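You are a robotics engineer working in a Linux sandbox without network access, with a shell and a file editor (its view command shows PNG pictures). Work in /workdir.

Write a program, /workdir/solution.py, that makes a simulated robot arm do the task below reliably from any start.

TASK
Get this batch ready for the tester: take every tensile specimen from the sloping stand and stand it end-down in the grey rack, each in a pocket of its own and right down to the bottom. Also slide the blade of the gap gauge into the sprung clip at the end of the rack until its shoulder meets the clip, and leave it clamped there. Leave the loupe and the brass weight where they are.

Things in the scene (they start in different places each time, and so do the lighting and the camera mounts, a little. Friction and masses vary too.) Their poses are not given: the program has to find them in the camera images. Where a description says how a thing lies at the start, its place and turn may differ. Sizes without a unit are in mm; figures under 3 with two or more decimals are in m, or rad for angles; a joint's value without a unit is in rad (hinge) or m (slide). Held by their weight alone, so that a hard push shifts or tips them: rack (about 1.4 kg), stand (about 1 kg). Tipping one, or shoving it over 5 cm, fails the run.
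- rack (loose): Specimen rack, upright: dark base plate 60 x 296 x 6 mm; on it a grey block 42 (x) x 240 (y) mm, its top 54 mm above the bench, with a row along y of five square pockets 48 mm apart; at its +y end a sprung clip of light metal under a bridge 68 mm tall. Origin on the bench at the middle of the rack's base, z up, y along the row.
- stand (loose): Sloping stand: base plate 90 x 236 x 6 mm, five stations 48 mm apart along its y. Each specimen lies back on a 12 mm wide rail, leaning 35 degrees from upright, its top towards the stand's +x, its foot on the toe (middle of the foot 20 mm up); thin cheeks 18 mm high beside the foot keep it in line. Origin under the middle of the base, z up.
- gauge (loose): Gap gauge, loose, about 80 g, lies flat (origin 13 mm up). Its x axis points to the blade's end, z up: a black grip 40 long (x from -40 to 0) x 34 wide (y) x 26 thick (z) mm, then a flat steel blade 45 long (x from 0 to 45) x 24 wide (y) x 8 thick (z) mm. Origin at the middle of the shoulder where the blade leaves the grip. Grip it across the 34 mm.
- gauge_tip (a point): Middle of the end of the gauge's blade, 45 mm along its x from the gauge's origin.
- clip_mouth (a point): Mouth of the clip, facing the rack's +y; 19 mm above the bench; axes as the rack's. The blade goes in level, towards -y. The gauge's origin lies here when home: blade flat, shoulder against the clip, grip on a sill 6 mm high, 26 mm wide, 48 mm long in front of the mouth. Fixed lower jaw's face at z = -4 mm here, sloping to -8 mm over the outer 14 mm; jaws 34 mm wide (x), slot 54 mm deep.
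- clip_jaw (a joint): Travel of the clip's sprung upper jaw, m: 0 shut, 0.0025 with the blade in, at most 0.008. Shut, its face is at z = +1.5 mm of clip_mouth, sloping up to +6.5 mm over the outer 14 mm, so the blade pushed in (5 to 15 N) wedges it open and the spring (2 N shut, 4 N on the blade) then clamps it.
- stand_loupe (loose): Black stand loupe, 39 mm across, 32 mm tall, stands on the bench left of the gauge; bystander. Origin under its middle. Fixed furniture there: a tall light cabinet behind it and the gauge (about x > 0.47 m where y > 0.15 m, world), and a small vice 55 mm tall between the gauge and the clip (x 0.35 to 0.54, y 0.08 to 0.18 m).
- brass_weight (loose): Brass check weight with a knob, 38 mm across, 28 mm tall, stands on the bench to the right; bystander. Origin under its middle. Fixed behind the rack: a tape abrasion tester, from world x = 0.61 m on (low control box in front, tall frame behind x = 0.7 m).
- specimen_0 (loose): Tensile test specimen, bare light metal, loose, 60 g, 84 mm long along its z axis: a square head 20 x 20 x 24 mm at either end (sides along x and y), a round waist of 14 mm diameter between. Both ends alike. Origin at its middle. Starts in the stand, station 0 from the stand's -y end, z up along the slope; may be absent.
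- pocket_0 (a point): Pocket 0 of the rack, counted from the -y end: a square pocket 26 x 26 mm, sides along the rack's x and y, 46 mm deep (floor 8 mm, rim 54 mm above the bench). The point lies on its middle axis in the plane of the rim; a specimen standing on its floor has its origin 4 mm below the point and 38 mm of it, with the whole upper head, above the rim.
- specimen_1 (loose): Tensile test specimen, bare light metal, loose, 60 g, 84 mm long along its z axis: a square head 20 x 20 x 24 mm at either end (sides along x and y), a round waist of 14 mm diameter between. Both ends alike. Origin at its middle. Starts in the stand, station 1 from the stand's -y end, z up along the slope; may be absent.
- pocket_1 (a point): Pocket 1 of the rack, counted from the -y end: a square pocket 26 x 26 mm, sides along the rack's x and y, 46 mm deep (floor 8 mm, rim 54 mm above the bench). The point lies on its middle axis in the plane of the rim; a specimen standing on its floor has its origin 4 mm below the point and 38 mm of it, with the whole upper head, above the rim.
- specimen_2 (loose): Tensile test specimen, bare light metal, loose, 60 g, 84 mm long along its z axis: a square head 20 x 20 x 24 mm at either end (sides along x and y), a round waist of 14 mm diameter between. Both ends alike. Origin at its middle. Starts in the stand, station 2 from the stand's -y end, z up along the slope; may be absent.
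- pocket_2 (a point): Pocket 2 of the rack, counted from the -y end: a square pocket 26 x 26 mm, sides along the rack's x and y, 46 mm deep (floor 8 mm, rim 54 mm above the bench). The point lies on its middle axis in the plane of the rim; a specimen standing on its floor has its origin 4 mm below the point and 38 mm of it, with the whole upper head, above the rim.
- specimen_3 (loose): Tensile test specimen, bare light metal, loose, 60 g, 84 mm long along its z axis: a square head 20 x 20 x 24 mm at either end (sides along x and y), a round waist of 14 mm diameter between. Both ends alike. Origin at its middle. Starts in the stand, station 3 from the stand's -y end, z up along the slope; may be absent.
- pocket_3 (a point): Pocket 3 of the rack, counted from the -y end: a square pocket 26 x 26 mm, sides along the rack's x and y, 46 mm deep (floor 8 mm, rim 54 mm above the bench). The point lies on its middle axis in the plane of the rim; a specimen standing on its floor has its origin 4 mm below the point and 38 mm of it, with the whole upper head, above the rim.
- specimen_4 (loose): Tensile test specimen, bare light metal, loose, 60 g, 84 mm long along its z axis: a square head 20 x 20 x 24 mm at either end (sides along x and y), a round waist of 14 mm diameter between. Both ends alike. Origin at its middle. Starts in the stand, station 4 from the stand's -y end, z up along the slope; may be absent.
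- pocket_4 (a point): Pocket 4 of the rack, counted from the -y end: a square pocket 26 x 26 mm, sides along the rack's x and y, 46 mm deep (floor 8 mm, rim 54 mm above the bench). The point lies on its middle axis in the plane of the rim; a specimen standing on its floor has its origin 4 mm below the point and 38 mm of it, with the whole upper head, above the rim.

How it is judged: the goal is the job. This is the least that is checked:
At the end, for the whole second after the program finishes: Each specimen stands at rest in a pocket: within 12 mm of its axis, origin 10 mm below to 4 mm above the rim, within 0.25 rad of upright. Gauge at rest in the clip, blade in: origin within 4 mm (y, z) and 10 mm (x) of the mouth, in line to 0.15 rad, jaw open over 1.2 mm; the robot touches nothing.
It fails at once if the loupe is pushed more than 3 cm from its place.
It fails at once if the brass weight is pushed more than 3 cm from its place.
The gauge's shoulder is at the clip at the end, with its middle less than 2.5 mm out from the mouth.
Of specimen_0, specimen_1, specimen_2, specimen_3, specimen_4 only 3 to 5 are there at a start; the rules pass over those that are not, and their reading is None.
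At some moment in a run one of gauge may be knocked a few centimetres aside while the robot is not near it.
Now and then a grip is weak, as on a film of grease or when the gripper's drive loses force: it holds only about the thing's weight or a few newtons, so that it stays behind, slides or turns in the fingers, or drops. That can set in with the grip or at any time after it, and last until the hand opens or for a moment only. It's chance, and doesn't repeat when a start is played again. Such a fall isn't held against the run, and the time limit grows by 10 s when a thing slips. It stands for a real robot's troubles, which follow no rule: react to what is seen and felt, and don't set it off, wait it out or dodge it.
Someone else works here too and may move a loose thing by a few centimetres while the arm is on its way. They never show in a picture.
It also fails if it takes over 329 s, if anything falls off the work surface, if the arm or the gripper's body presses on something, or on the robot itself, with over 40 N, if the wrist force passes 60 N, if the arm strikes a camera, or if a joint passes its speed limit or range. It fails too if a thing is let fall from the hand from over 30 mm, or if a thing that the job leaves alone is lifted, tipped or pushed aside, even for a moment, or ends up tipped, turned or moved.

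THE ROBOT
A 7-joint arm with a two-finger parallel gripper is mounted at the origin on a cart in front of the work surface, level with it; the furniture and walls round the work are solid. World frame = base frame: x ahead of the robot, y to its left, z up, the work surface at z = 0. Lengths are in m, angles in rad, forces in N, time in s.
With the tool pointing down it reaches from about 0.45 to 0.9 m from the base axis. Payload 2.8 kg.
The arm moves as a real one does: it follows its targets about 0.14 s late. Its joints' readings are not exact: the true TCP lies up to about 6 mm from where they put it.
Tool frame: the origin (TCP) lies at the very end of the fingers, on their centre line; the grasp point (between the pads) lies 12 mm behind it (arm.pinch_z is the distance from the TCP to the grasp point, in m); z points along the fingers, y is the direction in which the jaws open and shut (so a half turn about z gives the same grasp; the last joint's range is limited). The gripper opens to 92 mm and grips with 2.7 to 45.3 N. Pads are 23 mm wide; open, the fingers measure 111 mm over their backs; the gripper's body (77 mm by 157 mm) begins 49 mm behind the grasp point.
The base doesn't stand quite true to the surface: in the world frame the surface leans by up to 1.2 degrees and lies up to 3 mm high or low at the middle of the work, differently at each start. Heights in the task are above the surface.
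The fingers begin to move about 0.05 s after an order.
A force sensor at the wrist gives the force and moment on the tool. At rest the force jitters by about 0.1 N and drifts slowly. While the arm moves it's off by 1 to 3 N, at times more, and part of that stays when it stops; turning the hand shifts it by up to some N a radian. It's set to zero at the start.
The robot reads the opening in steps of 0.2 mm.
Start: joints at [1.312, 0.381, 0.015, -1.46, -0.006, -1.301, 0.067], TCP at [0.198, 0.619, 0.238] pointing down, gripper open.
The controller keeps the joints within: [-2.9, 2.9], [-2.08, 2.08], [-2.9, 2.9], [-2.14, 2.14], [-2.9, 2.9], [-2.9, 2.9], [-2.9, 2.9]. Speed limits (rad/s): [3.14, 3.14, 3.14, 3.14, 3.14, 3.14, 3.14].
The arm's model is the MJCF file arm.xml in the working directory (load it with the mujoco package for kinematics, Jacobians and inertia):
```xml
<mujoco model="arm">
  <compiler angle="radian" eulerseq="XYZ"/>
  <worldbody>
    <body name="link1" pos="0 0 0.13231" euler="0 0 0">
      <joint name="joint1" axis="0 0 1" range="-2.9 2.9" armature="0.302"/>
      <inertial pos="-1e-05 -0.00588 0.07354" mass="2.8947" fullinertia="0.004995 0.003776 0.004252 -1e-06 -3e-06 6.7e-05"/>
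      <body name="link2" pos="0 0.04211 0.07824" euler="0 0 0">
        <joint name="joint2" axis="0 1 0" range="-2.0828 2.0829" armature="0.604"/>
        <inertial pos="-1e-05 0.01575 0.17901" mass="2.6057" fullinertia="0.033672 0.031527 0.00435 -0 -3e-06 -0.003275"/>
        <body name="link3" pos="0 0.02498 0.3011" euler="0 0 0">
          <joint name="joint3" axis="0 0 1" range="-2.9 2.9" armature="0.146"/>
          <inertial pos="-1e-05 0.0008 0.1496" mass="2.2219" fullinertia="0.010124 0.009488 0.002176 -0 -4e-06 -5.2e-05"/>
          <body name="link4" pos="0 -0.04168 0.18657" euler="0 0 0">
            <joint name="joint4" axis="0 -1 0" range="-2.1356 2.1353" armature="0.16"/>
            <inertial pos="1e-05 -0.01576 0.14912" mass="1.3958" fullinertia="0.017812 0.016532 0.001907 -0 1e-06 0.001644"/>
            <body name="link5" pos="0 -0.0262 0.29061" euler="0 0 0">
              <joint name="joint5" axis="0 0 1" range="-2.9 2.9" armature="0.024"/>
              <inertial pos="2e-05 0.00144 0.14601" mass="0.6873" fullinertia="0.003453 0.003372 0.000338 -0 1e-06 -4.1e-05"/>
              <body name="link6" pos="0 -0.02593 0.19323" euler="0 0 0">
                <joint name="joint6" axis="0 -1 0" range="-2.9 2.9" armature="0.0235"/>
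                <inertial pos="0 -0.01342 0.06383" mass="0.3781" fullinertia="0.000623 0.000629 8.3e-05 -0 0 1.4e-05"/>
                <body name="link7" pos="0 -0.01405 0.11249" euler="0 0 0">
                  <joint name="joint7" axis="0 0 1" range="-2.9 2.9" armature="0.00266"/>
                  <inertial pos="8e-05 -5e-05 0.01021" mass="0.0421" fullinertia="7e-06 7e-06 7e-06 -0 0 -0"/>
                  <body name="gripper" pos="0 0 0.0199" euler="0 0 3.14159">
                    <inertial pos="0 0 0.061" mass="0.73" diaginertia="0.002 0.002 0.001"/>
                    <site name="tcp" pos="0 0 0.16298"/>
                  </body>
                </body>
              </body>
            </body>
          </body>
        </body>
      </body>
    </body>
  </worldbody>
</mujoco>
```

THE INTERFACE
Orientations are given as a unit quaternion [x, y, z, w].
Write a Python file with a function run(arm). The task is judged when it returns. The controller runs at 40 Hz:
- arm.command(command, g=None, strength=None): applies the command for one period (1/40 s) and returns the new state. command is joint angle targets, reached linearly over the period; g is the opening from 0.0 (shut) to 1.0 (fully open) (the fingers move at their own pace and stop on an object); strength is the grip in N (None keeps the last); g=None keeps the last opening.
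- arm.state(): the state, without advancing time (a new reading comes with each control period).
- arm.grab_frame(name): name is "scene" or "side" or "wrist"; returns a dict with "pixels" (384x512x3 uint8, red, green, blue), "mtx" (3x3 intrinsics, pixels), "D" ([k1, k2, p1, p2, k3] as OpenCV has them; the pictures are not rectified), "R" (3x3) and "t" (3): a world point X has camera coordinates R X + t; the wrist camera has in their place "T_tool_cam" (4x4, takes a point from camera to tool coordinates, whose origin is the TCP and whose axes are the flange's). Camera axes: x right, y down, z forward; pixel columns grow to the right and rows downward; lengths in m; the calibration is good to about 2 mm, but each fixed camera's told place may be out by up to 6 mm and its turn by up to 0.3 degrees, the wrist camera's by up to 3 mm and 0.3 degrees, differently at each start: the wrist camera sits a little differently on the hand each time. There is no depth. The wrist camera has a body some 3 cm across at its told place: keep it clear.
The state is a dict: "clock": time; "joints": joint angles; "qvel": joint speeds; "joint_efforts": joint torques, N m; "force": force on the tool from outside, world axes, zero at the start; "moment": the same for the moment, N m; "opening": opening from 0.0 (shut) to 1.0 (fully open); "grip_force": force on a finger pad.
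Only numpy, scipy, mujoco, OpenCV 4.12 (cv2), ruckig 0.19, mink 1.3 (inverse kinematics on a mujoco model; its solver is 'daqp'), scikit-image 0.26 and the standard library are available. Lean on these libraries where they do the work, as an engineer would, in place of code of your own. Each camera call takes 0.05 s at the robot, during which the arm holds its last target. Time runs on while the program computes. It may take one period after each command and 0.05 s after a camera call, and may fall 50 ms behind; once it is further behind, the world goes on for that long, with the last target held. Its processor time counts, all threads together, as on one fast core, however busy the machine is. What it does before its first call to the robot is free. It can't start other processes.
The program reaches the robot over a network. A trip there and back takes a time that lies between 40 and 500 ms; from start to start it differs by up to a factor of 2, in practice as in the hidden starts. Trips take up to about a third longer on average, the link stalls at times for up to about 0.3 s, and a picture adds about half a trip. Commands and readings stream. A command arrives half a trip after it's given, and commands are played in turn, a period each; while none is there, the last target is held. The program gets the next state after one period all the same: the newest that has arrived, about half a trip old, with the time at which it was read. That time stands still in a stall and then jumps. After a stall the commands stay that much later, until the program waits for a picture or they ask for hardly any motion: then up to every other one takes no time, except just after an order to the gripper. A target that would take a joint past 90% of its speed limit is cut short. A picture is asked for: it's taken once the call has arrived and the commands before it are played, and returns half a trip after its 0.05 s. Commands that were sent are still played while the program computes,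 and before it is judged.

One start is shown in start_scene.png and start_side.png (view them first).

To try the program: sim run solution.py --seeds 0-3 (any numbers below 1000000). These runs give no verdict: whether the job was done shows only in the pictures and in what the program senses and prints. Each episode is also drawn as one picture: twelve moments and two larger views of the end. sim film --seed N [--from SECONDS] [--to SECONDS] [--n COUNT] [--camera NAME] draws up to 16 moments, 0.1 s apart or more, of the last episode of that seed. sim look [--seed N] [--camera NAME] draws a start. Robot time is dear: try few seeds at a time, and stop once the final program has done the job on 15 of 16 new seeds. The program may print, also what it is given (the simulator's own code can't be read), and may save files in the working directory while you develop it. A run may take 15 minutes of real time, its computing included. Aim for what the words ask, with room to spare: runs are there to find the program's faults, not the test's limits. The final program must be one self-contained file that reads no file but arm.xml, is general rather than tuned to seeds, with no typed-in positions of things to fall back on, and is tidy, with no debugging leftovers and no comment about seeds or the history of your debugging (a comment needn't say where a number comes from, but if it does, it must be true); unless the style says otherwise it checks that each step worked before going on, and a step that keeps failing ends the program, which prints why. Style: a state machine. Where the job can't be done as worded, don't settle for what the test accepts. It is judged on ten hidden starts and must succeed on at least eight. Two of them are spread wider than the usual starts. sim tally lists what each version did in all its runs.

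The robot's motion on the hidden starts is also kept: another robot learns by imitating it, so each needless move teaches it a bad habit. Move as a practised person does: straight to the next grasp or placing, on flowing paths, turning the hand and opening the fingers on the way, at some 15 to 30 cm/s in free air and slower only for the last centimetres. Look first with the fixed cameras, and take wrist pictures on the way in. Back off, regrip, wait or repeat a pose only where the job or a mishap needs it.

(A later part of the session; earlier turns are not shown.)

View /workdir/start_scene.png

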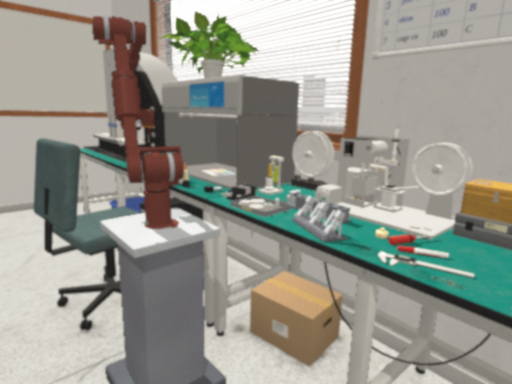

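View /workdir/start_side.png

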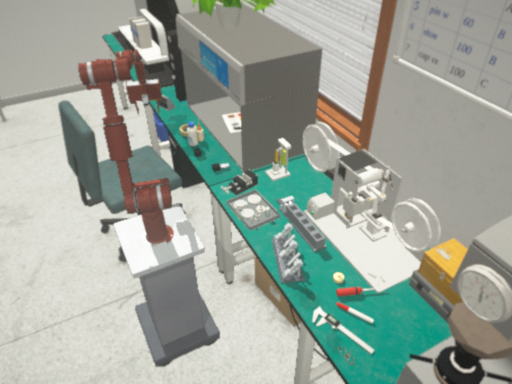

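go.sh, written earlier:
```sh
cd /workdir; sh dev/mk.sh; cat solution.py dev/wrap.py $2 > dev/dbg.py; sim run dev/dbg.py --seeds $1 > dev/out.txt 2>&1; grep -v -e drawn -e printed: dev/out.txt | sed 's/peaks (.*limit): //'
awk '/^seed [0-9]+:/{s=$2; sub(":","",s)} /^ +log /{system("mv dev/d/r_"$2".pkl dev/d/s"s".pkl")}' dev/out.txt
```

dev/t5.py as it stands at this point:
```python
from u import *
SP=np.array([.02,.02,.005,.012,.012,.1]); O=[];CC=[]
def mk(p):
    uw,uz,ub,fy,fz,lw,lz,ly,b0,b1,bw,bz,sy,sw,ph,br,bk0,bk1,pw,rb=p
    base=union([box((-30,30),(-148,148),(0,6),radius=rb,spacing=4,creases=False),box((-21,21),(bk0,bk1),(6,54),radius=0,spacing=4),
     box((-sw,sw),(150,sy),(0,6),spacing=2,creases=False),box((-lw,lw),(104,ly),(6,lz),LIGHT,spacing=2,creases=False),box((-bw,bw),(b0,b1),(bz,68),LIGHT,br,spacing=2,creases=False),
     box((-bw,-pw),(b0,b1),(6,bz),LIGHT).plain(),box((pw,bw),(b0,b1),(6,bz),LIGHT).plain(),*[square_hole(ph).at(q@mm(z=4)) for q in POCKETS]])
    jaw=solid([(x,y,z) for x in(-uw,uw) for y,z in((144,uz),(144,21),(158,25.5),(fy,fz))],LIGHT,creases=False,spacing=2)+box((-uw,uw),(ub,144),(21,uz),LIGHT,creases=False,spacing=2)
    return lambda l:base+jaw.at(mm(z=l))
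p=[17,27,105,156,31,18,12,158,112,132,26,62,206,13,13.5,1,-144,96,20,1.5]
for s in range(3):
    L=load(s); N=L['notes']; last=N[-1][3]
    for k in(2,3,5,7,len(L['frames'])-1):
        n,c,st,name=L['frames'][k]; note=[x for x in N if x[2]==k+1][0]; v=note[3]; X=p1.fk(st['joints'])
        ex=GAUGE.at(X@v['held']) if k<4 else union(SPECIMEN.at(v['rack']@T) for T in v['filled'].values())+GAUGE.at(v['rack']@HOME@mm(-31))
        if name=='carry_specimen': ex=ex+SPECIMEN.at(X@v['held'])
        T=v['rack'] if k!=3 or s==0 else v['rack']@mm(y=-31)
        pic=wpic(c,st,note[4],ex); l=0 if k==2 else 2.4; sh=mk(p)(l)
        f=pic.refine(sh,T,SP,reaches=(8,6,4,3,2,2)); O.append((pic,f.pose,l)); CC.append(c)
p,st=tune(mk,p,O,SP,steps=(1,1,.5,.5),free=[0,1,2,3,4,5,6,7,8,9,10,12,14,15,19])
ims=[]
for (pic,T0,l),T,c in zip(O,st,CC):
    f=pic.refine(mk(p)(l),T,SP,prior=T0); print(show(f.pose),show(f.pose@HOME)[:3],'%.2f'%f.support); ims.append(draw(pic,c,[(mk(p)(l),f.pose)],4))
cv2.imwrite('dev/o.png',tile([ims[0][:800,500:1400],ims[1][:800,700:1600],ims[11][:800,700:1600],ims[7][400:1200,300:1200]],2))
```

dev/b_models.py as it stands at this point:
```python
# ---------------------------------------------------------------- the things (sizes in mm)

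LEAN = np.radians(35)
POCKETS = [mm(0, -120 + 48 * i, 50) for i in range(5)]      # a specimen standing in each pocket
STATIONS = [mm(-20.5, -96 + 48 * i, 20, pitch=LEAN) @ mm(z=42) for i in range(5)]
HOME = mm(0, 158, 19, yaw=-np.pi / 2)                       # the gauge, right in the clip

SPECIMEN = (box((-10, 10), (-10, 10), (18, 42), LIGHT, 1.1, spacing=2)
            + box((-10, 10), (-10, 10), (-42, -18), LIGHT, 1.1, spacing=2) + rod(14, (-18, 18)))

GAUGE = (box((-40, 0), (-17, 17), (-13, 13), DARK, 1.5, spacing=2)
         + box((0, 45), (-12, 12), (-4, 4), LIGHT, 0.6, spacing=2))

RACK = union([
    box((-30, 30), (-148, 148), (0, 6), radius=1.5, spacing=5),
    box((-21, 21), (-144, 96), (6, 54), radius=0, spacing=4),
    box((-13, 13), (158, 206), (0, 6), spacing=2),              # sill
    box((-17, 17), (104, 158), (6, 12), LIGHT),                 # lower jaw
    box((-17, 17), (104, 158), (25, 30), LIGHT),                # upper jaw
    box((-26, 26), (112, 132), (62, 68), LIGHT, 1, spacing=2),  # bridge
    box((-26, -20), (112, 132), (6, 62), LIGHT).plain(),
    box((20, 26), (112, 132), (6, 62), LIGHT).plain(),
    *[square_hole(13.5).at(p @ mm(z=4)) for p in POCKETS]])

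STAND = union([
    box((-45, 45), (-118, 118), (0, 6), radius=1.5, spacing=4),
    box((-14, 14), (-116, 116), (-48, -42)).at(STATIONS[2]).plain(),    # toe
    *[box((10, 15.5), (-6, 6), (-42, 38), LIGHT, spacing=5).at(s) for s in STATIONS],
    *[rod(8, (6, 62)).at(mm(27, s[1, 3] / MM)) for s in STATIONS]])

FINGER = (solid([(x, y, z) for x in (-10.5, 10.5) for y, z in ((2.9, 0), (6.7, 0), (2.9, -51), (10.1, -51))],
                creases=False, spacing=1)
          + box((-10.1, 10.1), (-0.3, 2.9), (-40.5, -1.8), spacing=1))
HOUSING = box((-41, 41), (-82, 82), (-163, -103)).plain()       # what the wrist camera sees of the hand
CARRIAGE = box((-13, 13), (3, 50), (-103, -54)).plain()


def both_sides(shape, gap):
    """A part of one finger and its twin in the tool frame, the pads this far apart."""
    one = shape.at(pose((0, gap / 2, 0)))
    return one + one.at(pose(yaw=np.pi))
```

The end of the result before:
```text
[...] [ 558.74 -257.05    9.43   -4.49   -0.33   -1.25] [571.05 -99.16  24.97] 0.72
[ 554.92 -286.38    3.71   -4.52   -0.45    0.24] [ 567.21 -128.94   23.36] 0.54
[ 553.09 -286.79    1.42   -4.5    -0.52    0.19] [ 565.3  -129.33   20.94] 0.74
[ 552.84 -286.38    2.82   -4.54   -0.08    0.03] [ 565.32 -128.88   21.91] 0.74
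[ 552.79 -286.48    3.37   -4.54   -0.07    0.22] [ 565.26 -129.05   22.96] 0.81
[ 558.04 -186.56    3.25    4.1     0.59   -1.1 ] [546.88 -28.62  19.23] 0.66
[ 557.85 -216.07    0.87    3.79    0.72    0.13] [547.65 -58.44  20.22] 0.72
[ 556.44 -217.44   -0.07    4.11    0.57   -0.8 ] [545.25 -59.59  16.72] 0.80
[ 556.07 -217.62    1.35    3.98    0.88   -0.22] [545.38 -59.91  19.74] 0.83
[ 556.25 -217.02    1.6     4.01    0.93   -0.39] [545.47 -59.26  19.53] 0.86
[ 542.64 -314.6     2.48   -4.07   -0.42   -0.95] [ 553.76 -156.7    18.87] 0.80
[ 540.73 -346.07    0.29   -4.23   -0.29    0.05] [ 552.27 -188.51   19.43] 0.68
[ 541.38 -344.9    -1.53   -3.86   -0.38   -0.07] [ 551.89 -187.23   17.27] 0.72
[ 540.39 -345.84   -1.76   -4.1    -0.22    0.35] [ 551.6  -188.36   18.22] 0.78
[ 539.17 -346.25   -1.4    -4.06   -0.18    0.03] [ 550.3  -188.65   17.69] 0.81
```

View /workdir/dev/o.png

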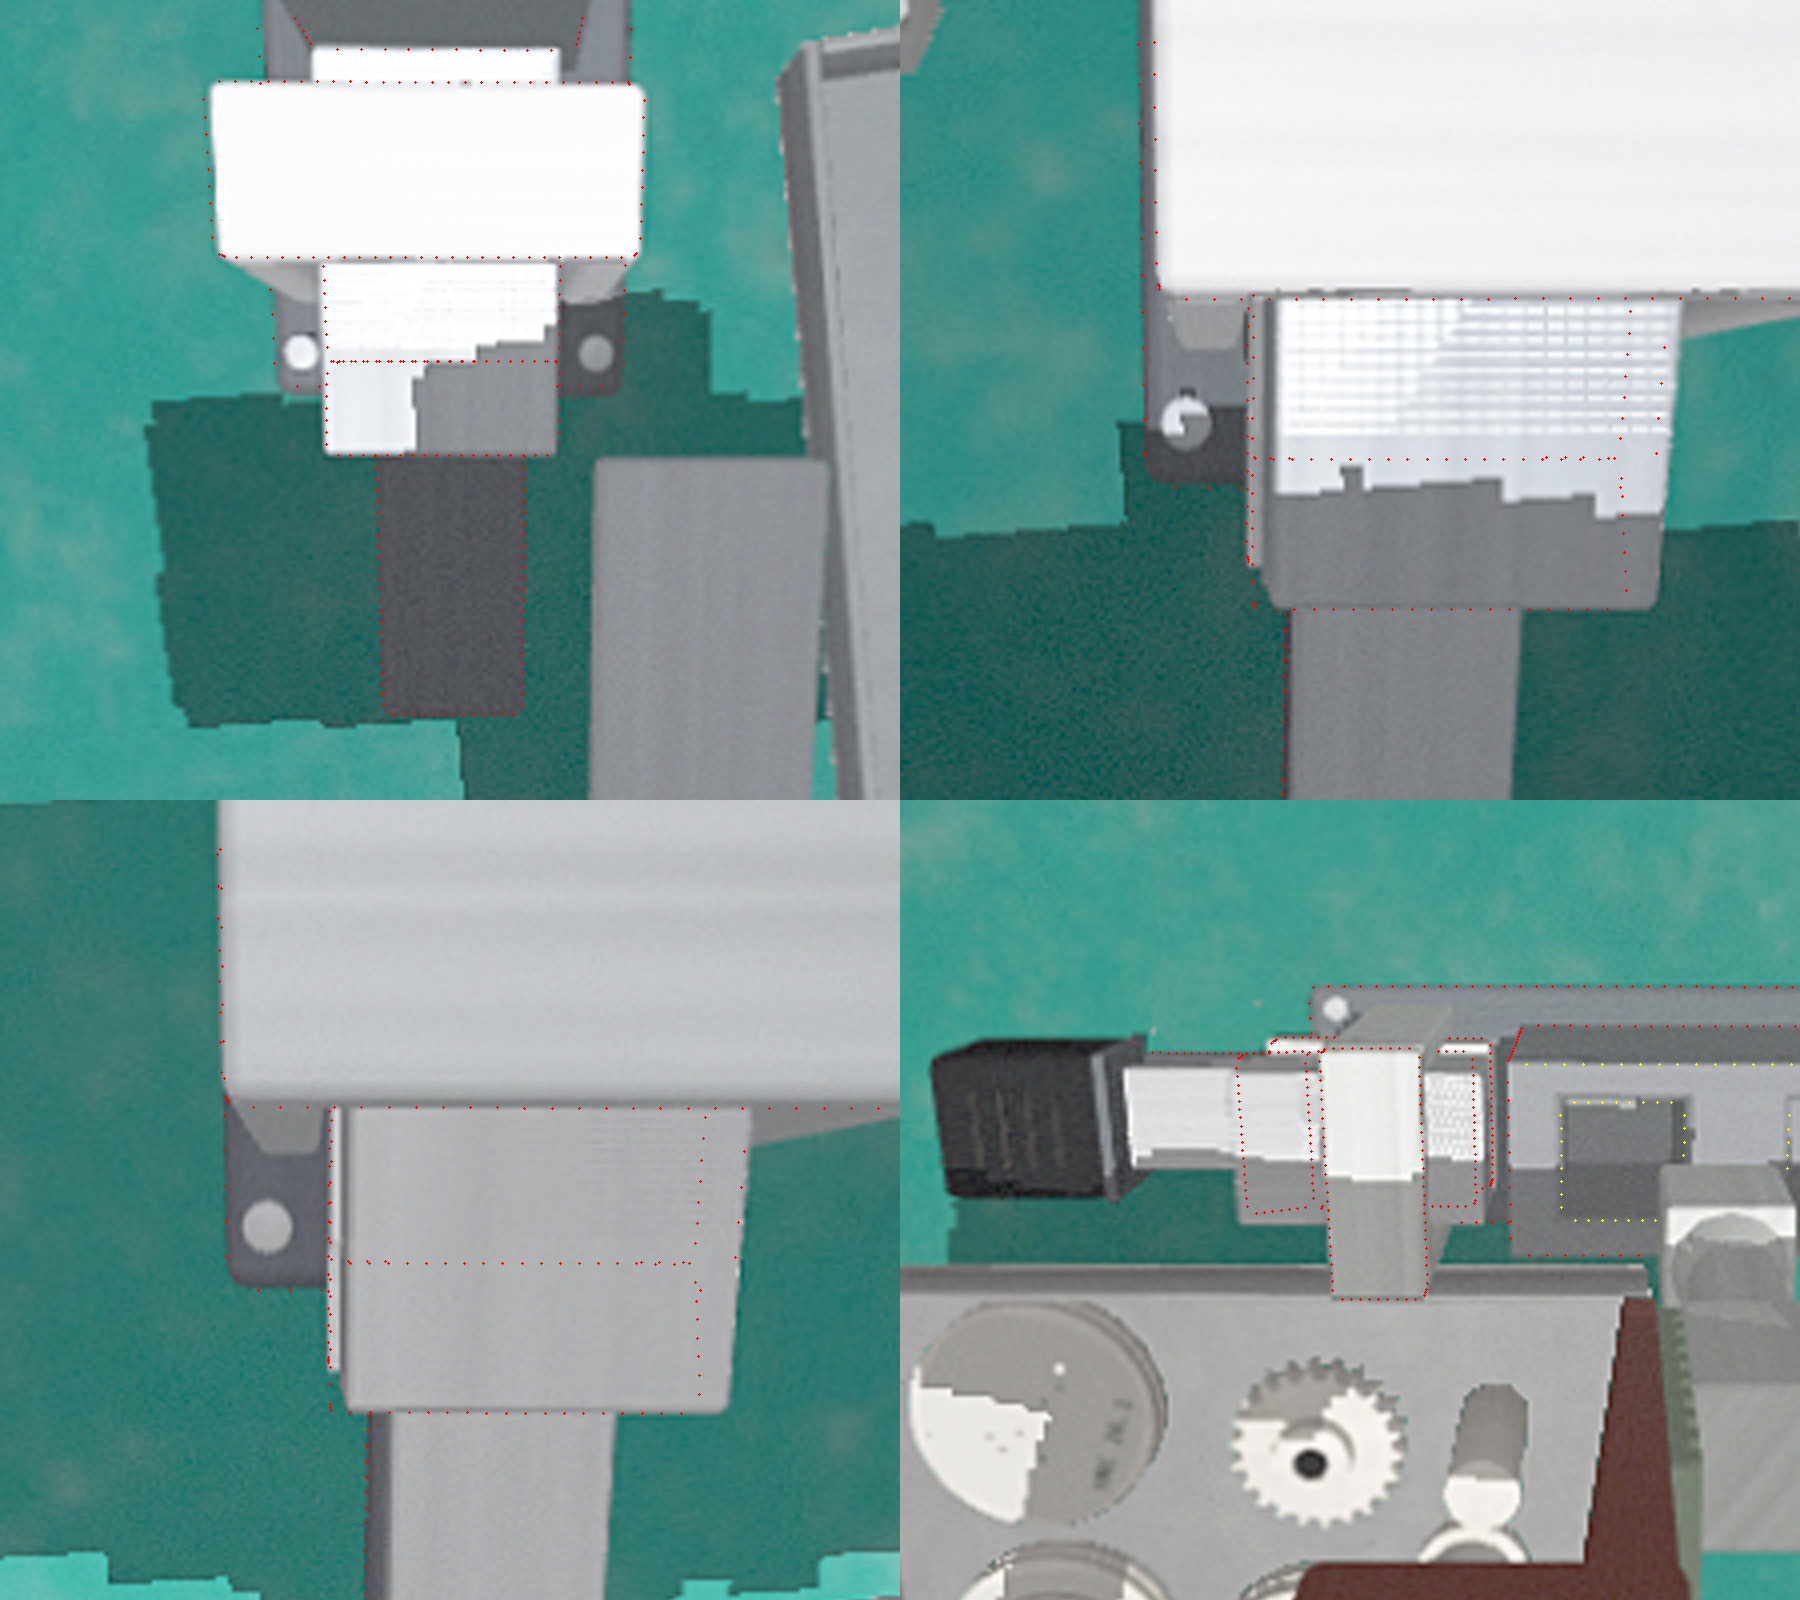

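```bash
cd /workdir; python - <<'E'
s=open('dev/t5.py').read()
s=s.replace("p=[17,27,105,156,31,18,12,158,112,132,26,62,206,13,13.5,1,-144,96,20,1.5]","p=[17,36,107,156,40,19,15,156,113,132,26,62,206,13,13,1,-144,96,20,1.5]")
s=s.replace("box((-uw,uw),(ub,144),(21,uz),LIGHT,creases=False,spacing=2)","box((-uw,uw),(ub,144),(21,uz),LIGHT,creases=False,spacing=2)\n    jaw.edges=jaw.edges[~((abs(jaw.edges['point'][:,1]-.144)<1e-5))]")
s=s.replace("(158,25.5),(fy,fz))","(158,25.5),(fy,fz))")
s=s.replace("steps=(1,1,.5,.5)","steps=(2,1,1,.5,.5)").replace("prior=T0); print","prior=T0,reaches=(3,2,2)); print")
open('dev/t5.py','w').write(s)
E
OMP_NUM_THREADS=1 python dev/t5.py 2>&1 | tail -20
```

View /workdir/dev/o.png

```text
[  17.    42.   107.   156.    44.    15.    15.   154.   113.   132.    26.    62.   206.    13.    13.     1.  -144.    96.    20.     1.5] -1.0149890089610225
[  17.    43.   107.   156.    43.    15.    14.   154.   113.   132.    26.    62.   206.    13.    13.     1.  -144.    96.    20.     2.5] -1.0275323843611028
[  17.    44.   107.   156.    43.    14.    13.   154.   113.   132.    26.    62.   206.    13.    13.     1.  -144.    96.    20.     2.5] -1.0325119175364346
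[  17.    43.5  106.5  156.5   42.5   14.    13.5  154.5  113.   132.    26.    62.   206.    13.    13.     1.  -144.    96.    20.     2.5] -1.0411780133664466
[  17.    43.5  106.5  156.5   42.5   14.    14.   154.5  113.   132.    26.    62.   206.    13.    13.     1.  -144.    96.    20.     2.5] -1.0432051354248957
[ 558.42 -256.17    6.17   -4.61   -0.41   -0.59] [571.02 -98.48  23.54] 0.80
[ 554.93 -286.68    5.78   -4.47    0.4    -0.09] [ 567.37 -129.15   24.53] 0.84
[ 553.21 -287.02    1.62   -4.54   -0.49    0.06] [ 565.55 -129.52   20.78] 0.76
[ 552.93 -286.43    2.51   -4.53   -0.23   -0.17] [ 565.35 -128.86   21.03] 0.77
[ 552.89 -286.59    3.02   -4.55   -0.23   -0.03] [ 565.36 -129.07   21.93] 0.85
[ 557.84 -185.98    3.09    4.1     0.63   -0.59] [546.74 -28.19  20.45] 0.80
[ 557.38 -215.96    0.18    3.92    1.33    0.27] [547.05 -58.39  19.91] 0.90
[ 556.64 -217.29    0.69    3.99    0.72   -0.54] [545.84 -59.49  18.21] 0.85
[ 556.16 -217.69    1.44    3.93    0.88   -0.15] [545.62 -59.99  20.03] 0.88
[ 556.3  -217.19    1.27    4.03    0.84   -0.67] [545.43 -59.36  18.42] 0.90
[ 542.62 -314.33    1.53   -4.1    -0.42   -0.63] [ 553.81 -156.52   18.81] 0.92
[ 541.33 -346.39    0.85   -4.01   -0.48   -0.2 ] [ 552.22 -188.7    19.29] 0.84
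[ 541.4  -345.12   -2.19   -3.8    -0.57   -0.46] [ 551.72 -187.31   15.53] 0.77
[ 540.51 -345.86   -1.87   -4.11   -0.38    0.33] [ 551.7  -188.37   18.03] 0.80
[ 539.22 -346.39   -1.96   -4.04   -0.32   -0.45] [ 550.26 -188.63   15.81] 0.84
```

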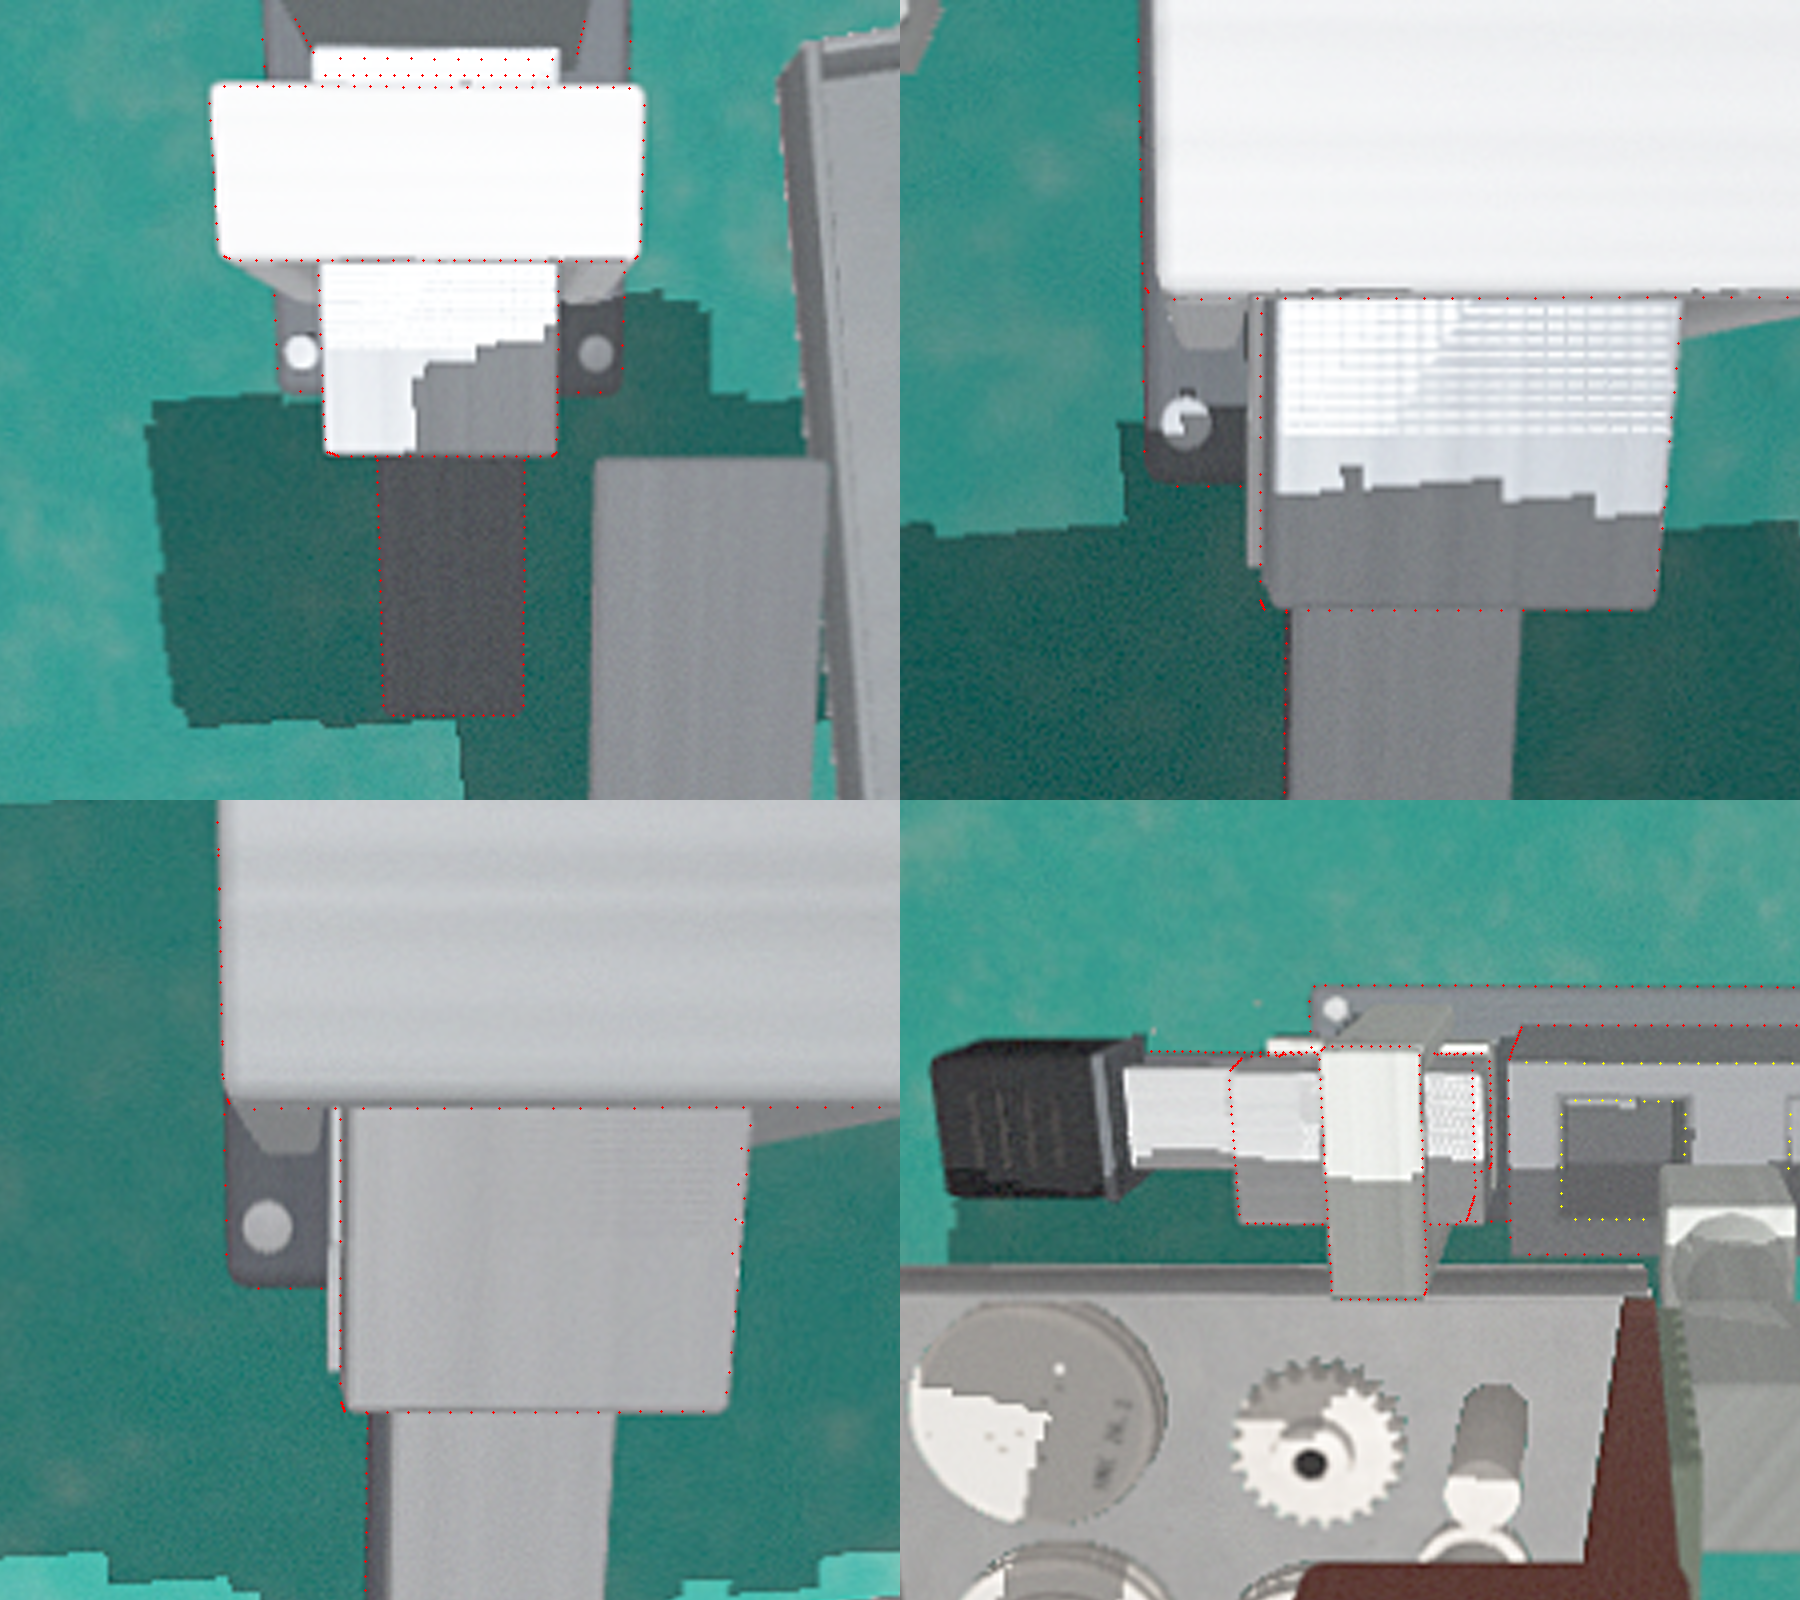

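```bash
cd /workdir; python - <<'E'
s=open('dev/b_models.py').read()
i=s.index('RACK = union');j=s.index('STAND = union')
s=s[:i]+'''RACK = union([
    box((-30, 30), (-148, 148), (0, 6), radius=2, creases=False, spacing=4),
    box((-21, 21), (-144, 96), (6, 54), radius=0, spacing=4),
    box((-13, 13), (150, 206), (0, 6), creases=False, spacing=2),                   # sill
    box((-18, 18), (103, 155), (6, 15), LIGHT).plain(),                             # lower jaw
    box((-17, 17), (103, 156.5), (23, 44), LIGHT, creases=False, spacing=2),        # upper jaw
    box((-26, 26), (113, 132), (62, 68), LIGHT, 1, creases=False, spacing=2),       # bridge
    box((-26, -20), (113, 132), (6, 62), LIGHT).plain(),
    box((20, 26), (113, 132), (6, 62), LIGHT).plain(),
    *[square_hole(13.2).at(p @ mm(z=4)) for p in POCKETS]])

'''+s[j:]
s=s.replace('mm(0, 158, 19','mm(0, 157, 19')
open('dev/b_models.py','w').write(s)
E
cat > dev/x1.py <<'E'
def insert_gauge(self):
    r=self.robot
    at=lambda out,up,pitch=0: self.rack@HOME@mm(45-out,0,up,pitch=pitch)@mm(-45)@inv(self.held)
    def see(tag):
        p=r.look(); p.blockers+=GAUGE.at(r.tool@self.held); ok=self.track(p,'rack',RACK)
        print(tag,ok,'rack',_show(self.rack),'gauge',_show(inv(self.rack@HOME)@r.tool@self.held),'F',(r.force-self.f0).round(1),'t %.1f'%r.state['clock'])
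    r.move((at(58,22),BRISK),(at(52,14),.08)); r.wait(.5); self.f0=r.force; see('start')
    r.move((at(40,14),.01)); see('shove')
    r.move((at(52,14),.05),(at(52,2),.05),(at(42,2),.03)); r.wait(.5); self.f0=r.force; see('over sill')
    for up in (1,0,-1,-2):
        r.move((at(42,up),.01)); r.wait(.8); print(up,(r.force-self.f0).round(1),(inv(self.rack@HOME)@r.tool@self.held)[2,3].round(4))
    for up,v,pitch in((2,.02,0),(1,.02,0),(0,.02,0),(1,.02,.1),(1,.15,0)):
        r.move((at(50,up+1,pitch),.04),(at(48,up,pitch),.04)); r.wait(.3); self.f0=r.force; see('ready')
        r.move((at(24 if v<.1 else 0,up,pitch),v)); see(f'push {up} {v} {pitch}')
    r.release(.044); r.move((shifted(r.target,.1*UP),.2)); r.look()
Job.insert_gauge=insert_gauge
E
sh dev/go.sh 1-2 dev/x1.py
```

```text
seed 1: ran (39.43 s, 0.52 s of it while the program computed)
  {'wrist_N': 6.0, 'joint_speed': 0.24}
    start True rack [557.1, -186.5, 2.2, 4.0, 0.6, -0.3] gauge [-52.9, 0.9, 13.1, 0.1, -0.2, 0.1] F [-0.  0.  0.] t 9.1
    shove True rack [557.5, -191.7, 1.8, 4.1, 0.6, -0.2] gauge [-45.3, 0.1, 13.7, -0.1, -0.1, -0.1] F [ 0.   2.9 -0.5] t 11.2
    over sill True rack [557.6, -194.6, 1.7, 4.0, 0.7, -0.0] gauge [-45.1, -0.0, 1.7, 0.4, -0.1, 0.1] F [ 0.2 -0.  -0.3] t 13.3
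    1 [ 0.  -2.9 -3.5] 0.0007
    0 [-0.1 -3.4 -1. ] 0.0003
    -1 [-0.1 -3.3 -0.9] -0.001
    -2 [-1.7 -3.2  5.4] -0.0015
    ready True rack [557.5, -195.3, 1.3, 4.0, 0.6, -0.2] gauge [-49.2, -0.4, 2.7, 0.1, 0.2, -0.1] F [ 0.3  0.3 -0.1] t 20.4
    push 2 0.02 0 True rack [559.1, -215.9, 1.8, 4.0, 0.6, -0.1] gauge [-43.3, -0.2, 1.1, -0.1, -0.2, -0.0] F [ 0.2  1.5 -1.5] t 22.6
    ready True rack [558.9, -215.6, 2.2, 3.9, 0.7, 0.1] gauge [-47.8, -0.2, -0.1, 0.1, -0.2, 0.1] F [ 0.2  0.1 -0.1] t 23.9
    push 1 0.02 0 True rack [559.4, -227.2, 3.0, 3.7, 0.5, 0.0] gauge [-35.8, -0.5, 0.3, 0.3, 0.0, -0.2] F [-0.1  2.3 -4.7] t 26.0
    ready True rack [560.1, -227.6, 2.1, 3.9, 0.7, 0.1] gauge [-48.2, -0.7, 0.7, -0.2, -0.1, -0.0] F [0.3 0.1 0. ] t 27.6
    push 0 0.02 0 True rack [560.8, -237.2, 1.4, 3.6, 0.6, 0.1] gauge [-34.0, -0.9, 0.8, 0.3, 0.0, -0.1] F [ 0.   2.3 -4.5] t 29.7
    ready True rack [560.7, -237.8, 1.1, 3.6, 0.6, -0.0] gauge [-47.8, 0.4, 6.6, -0.0, 5.8, 0.1] F [-0.2  0.2  0.1] t 31.4
    push 1 0.02 0.1 True rack [561.2, -245.9, 3.3, 3.1, 0.5, 0.1] gauge [-32.4, -1.5, 2.9, 0.5, 5.7, -0.1] F [-0.7  2.1 -4.4] t 33.5
    ready True rack [563.6, -246.9, 3.0, 3.3, 0.7, 0.0] gauge [-48.8, -1.7, 1.5, -0.2, 0.0, 0.2] F [ 0.   0.1 -0.1] t 35.2
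    push 1 0.15 0 True rack [566.6, -291.1, 1.6, 3.0, 0.7, 0.0] gauge [-45.1, -1.7, 2.2, 0.4, 0.1, 0.0] F [-0.3  3.4  0.6] t 36.4
    log 1799219223.665
seed 2: ran (41.21 s, 0.49 s of it while the program computed)
  {'wrist_N': 25.58, 'joint_speed': 0.48}
    start True rack [542.7, -313.3, 0.5, -4.0, -0.4, 0.1] gauge [-50.9, 0.6, 13.6, -0.2, -0.0, -0.1] F [-0.2 -0.  -0. ] t 9.8
    shove True rack [542.2, -317.6, 0.4, -3.8, -0.4, 0.0] gauge [-44.5, 0.1, 13.9, -0.1, 0.1, -0.1] F [ 0.2  2.8 -0.4] t 11.9
    over sill True rack [542.3, -317.8, 0.7, -3.9, -0.4, 0.0] gauge [-42.2, -0.8, 1.5, 0.0, 0.0, -0.1] F [ 0.2  0.1 -0.3] t 14.1
    1 [0.3 0.1 0.4] 0.0012
    0 [-0.5  0.4  4.4] 0.0005
    -1 [-1.5  1.4 10.5] 0.0003
    -2 [-2.5  2.  14.5] 0.0002
    ready True rack [542.4, -317.7, 0.9, -3.9, -0.4, 0.1] gauge [-50.7, -1.1, 0.7, 0.2, 0.1, -0.1] F [-0.1  0.5 -1.2] t 21.1
    push 2 0.02 0 True rack [541.9, -329.5, 0.5, -4.4, -0.4, 0.1] gauge [-36.2, -1.7, 2.2, 0.5, -0.0, 0.0] F [ 0.1  2.6 -5.3] t 23.2
    ready True rack [541.9, -330.0, 0.2, -4.3, -0.4, 0.0] gauge [-48.1, 1.0, 2.1, -0.0, 0.1, 0.1] F [0.2 0.1 0. ] t 24.9
    push 1 0.02 0 True rack [541.8, -337.5, 0.4, -4.3, -0.4, 0.1] gauge [-32.1, -0.4, 0.4, 0.0, -0.0, -0.0] F [0.1 3.2 0.1] t 27.1
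    ready True rack [541.7, -338.3, 0.2, -4.3, -0.4, 0.0] gauge [-48.8, 0.0, 0.4, 0.0, 0.1, 0.0] F [ 0.2 -0.1 -0.2] t 28.9
    push 0 0.02 0 True rack [540.2, -361.9, 0.1, -4.3, -0.4, -0.0] gauge [-47.8, -0.0, 0.4, -0.0, 0.1, 0.0] F [0.2 3.7 0.7] t 31.2
    ready True rack [540.0, -362.5, 0.3, -4.3, -0.4, -0.2] gauge [-48.2, 0.3, 5.8, -0.0, 5.9, 0.0] F [-0.1 -0.3  0. ] t 32.8
    push 1 0.02 0.1 True rack [539.8, -369.1, 2.7, -4.5, -0.5, -0.1] gauge [-31.0, -1.1, 2.6, 0.2, 5.7, -0.1] F [-0.1  2.3 -4.7] t 35.0
    ready True rack [540.7, -370.0, 0.5, -4.7, -0.4, -0.2] gauge [-48.5, -1.6, 3.8, 0.2, 0.1, 0.0] F [ 0.2 -0.2  0.1] t 36.8
    push 1 0.15 0 True rack [539.6, -402.3, -0.0, -6.3, -0.4, -0.2] gauge [-33.9, -1.9, 4.3, 1.9, -0.0, 0.7] F [2.7 3.9 7.9] t 38.1
    log 1799219225.761
2 run
```

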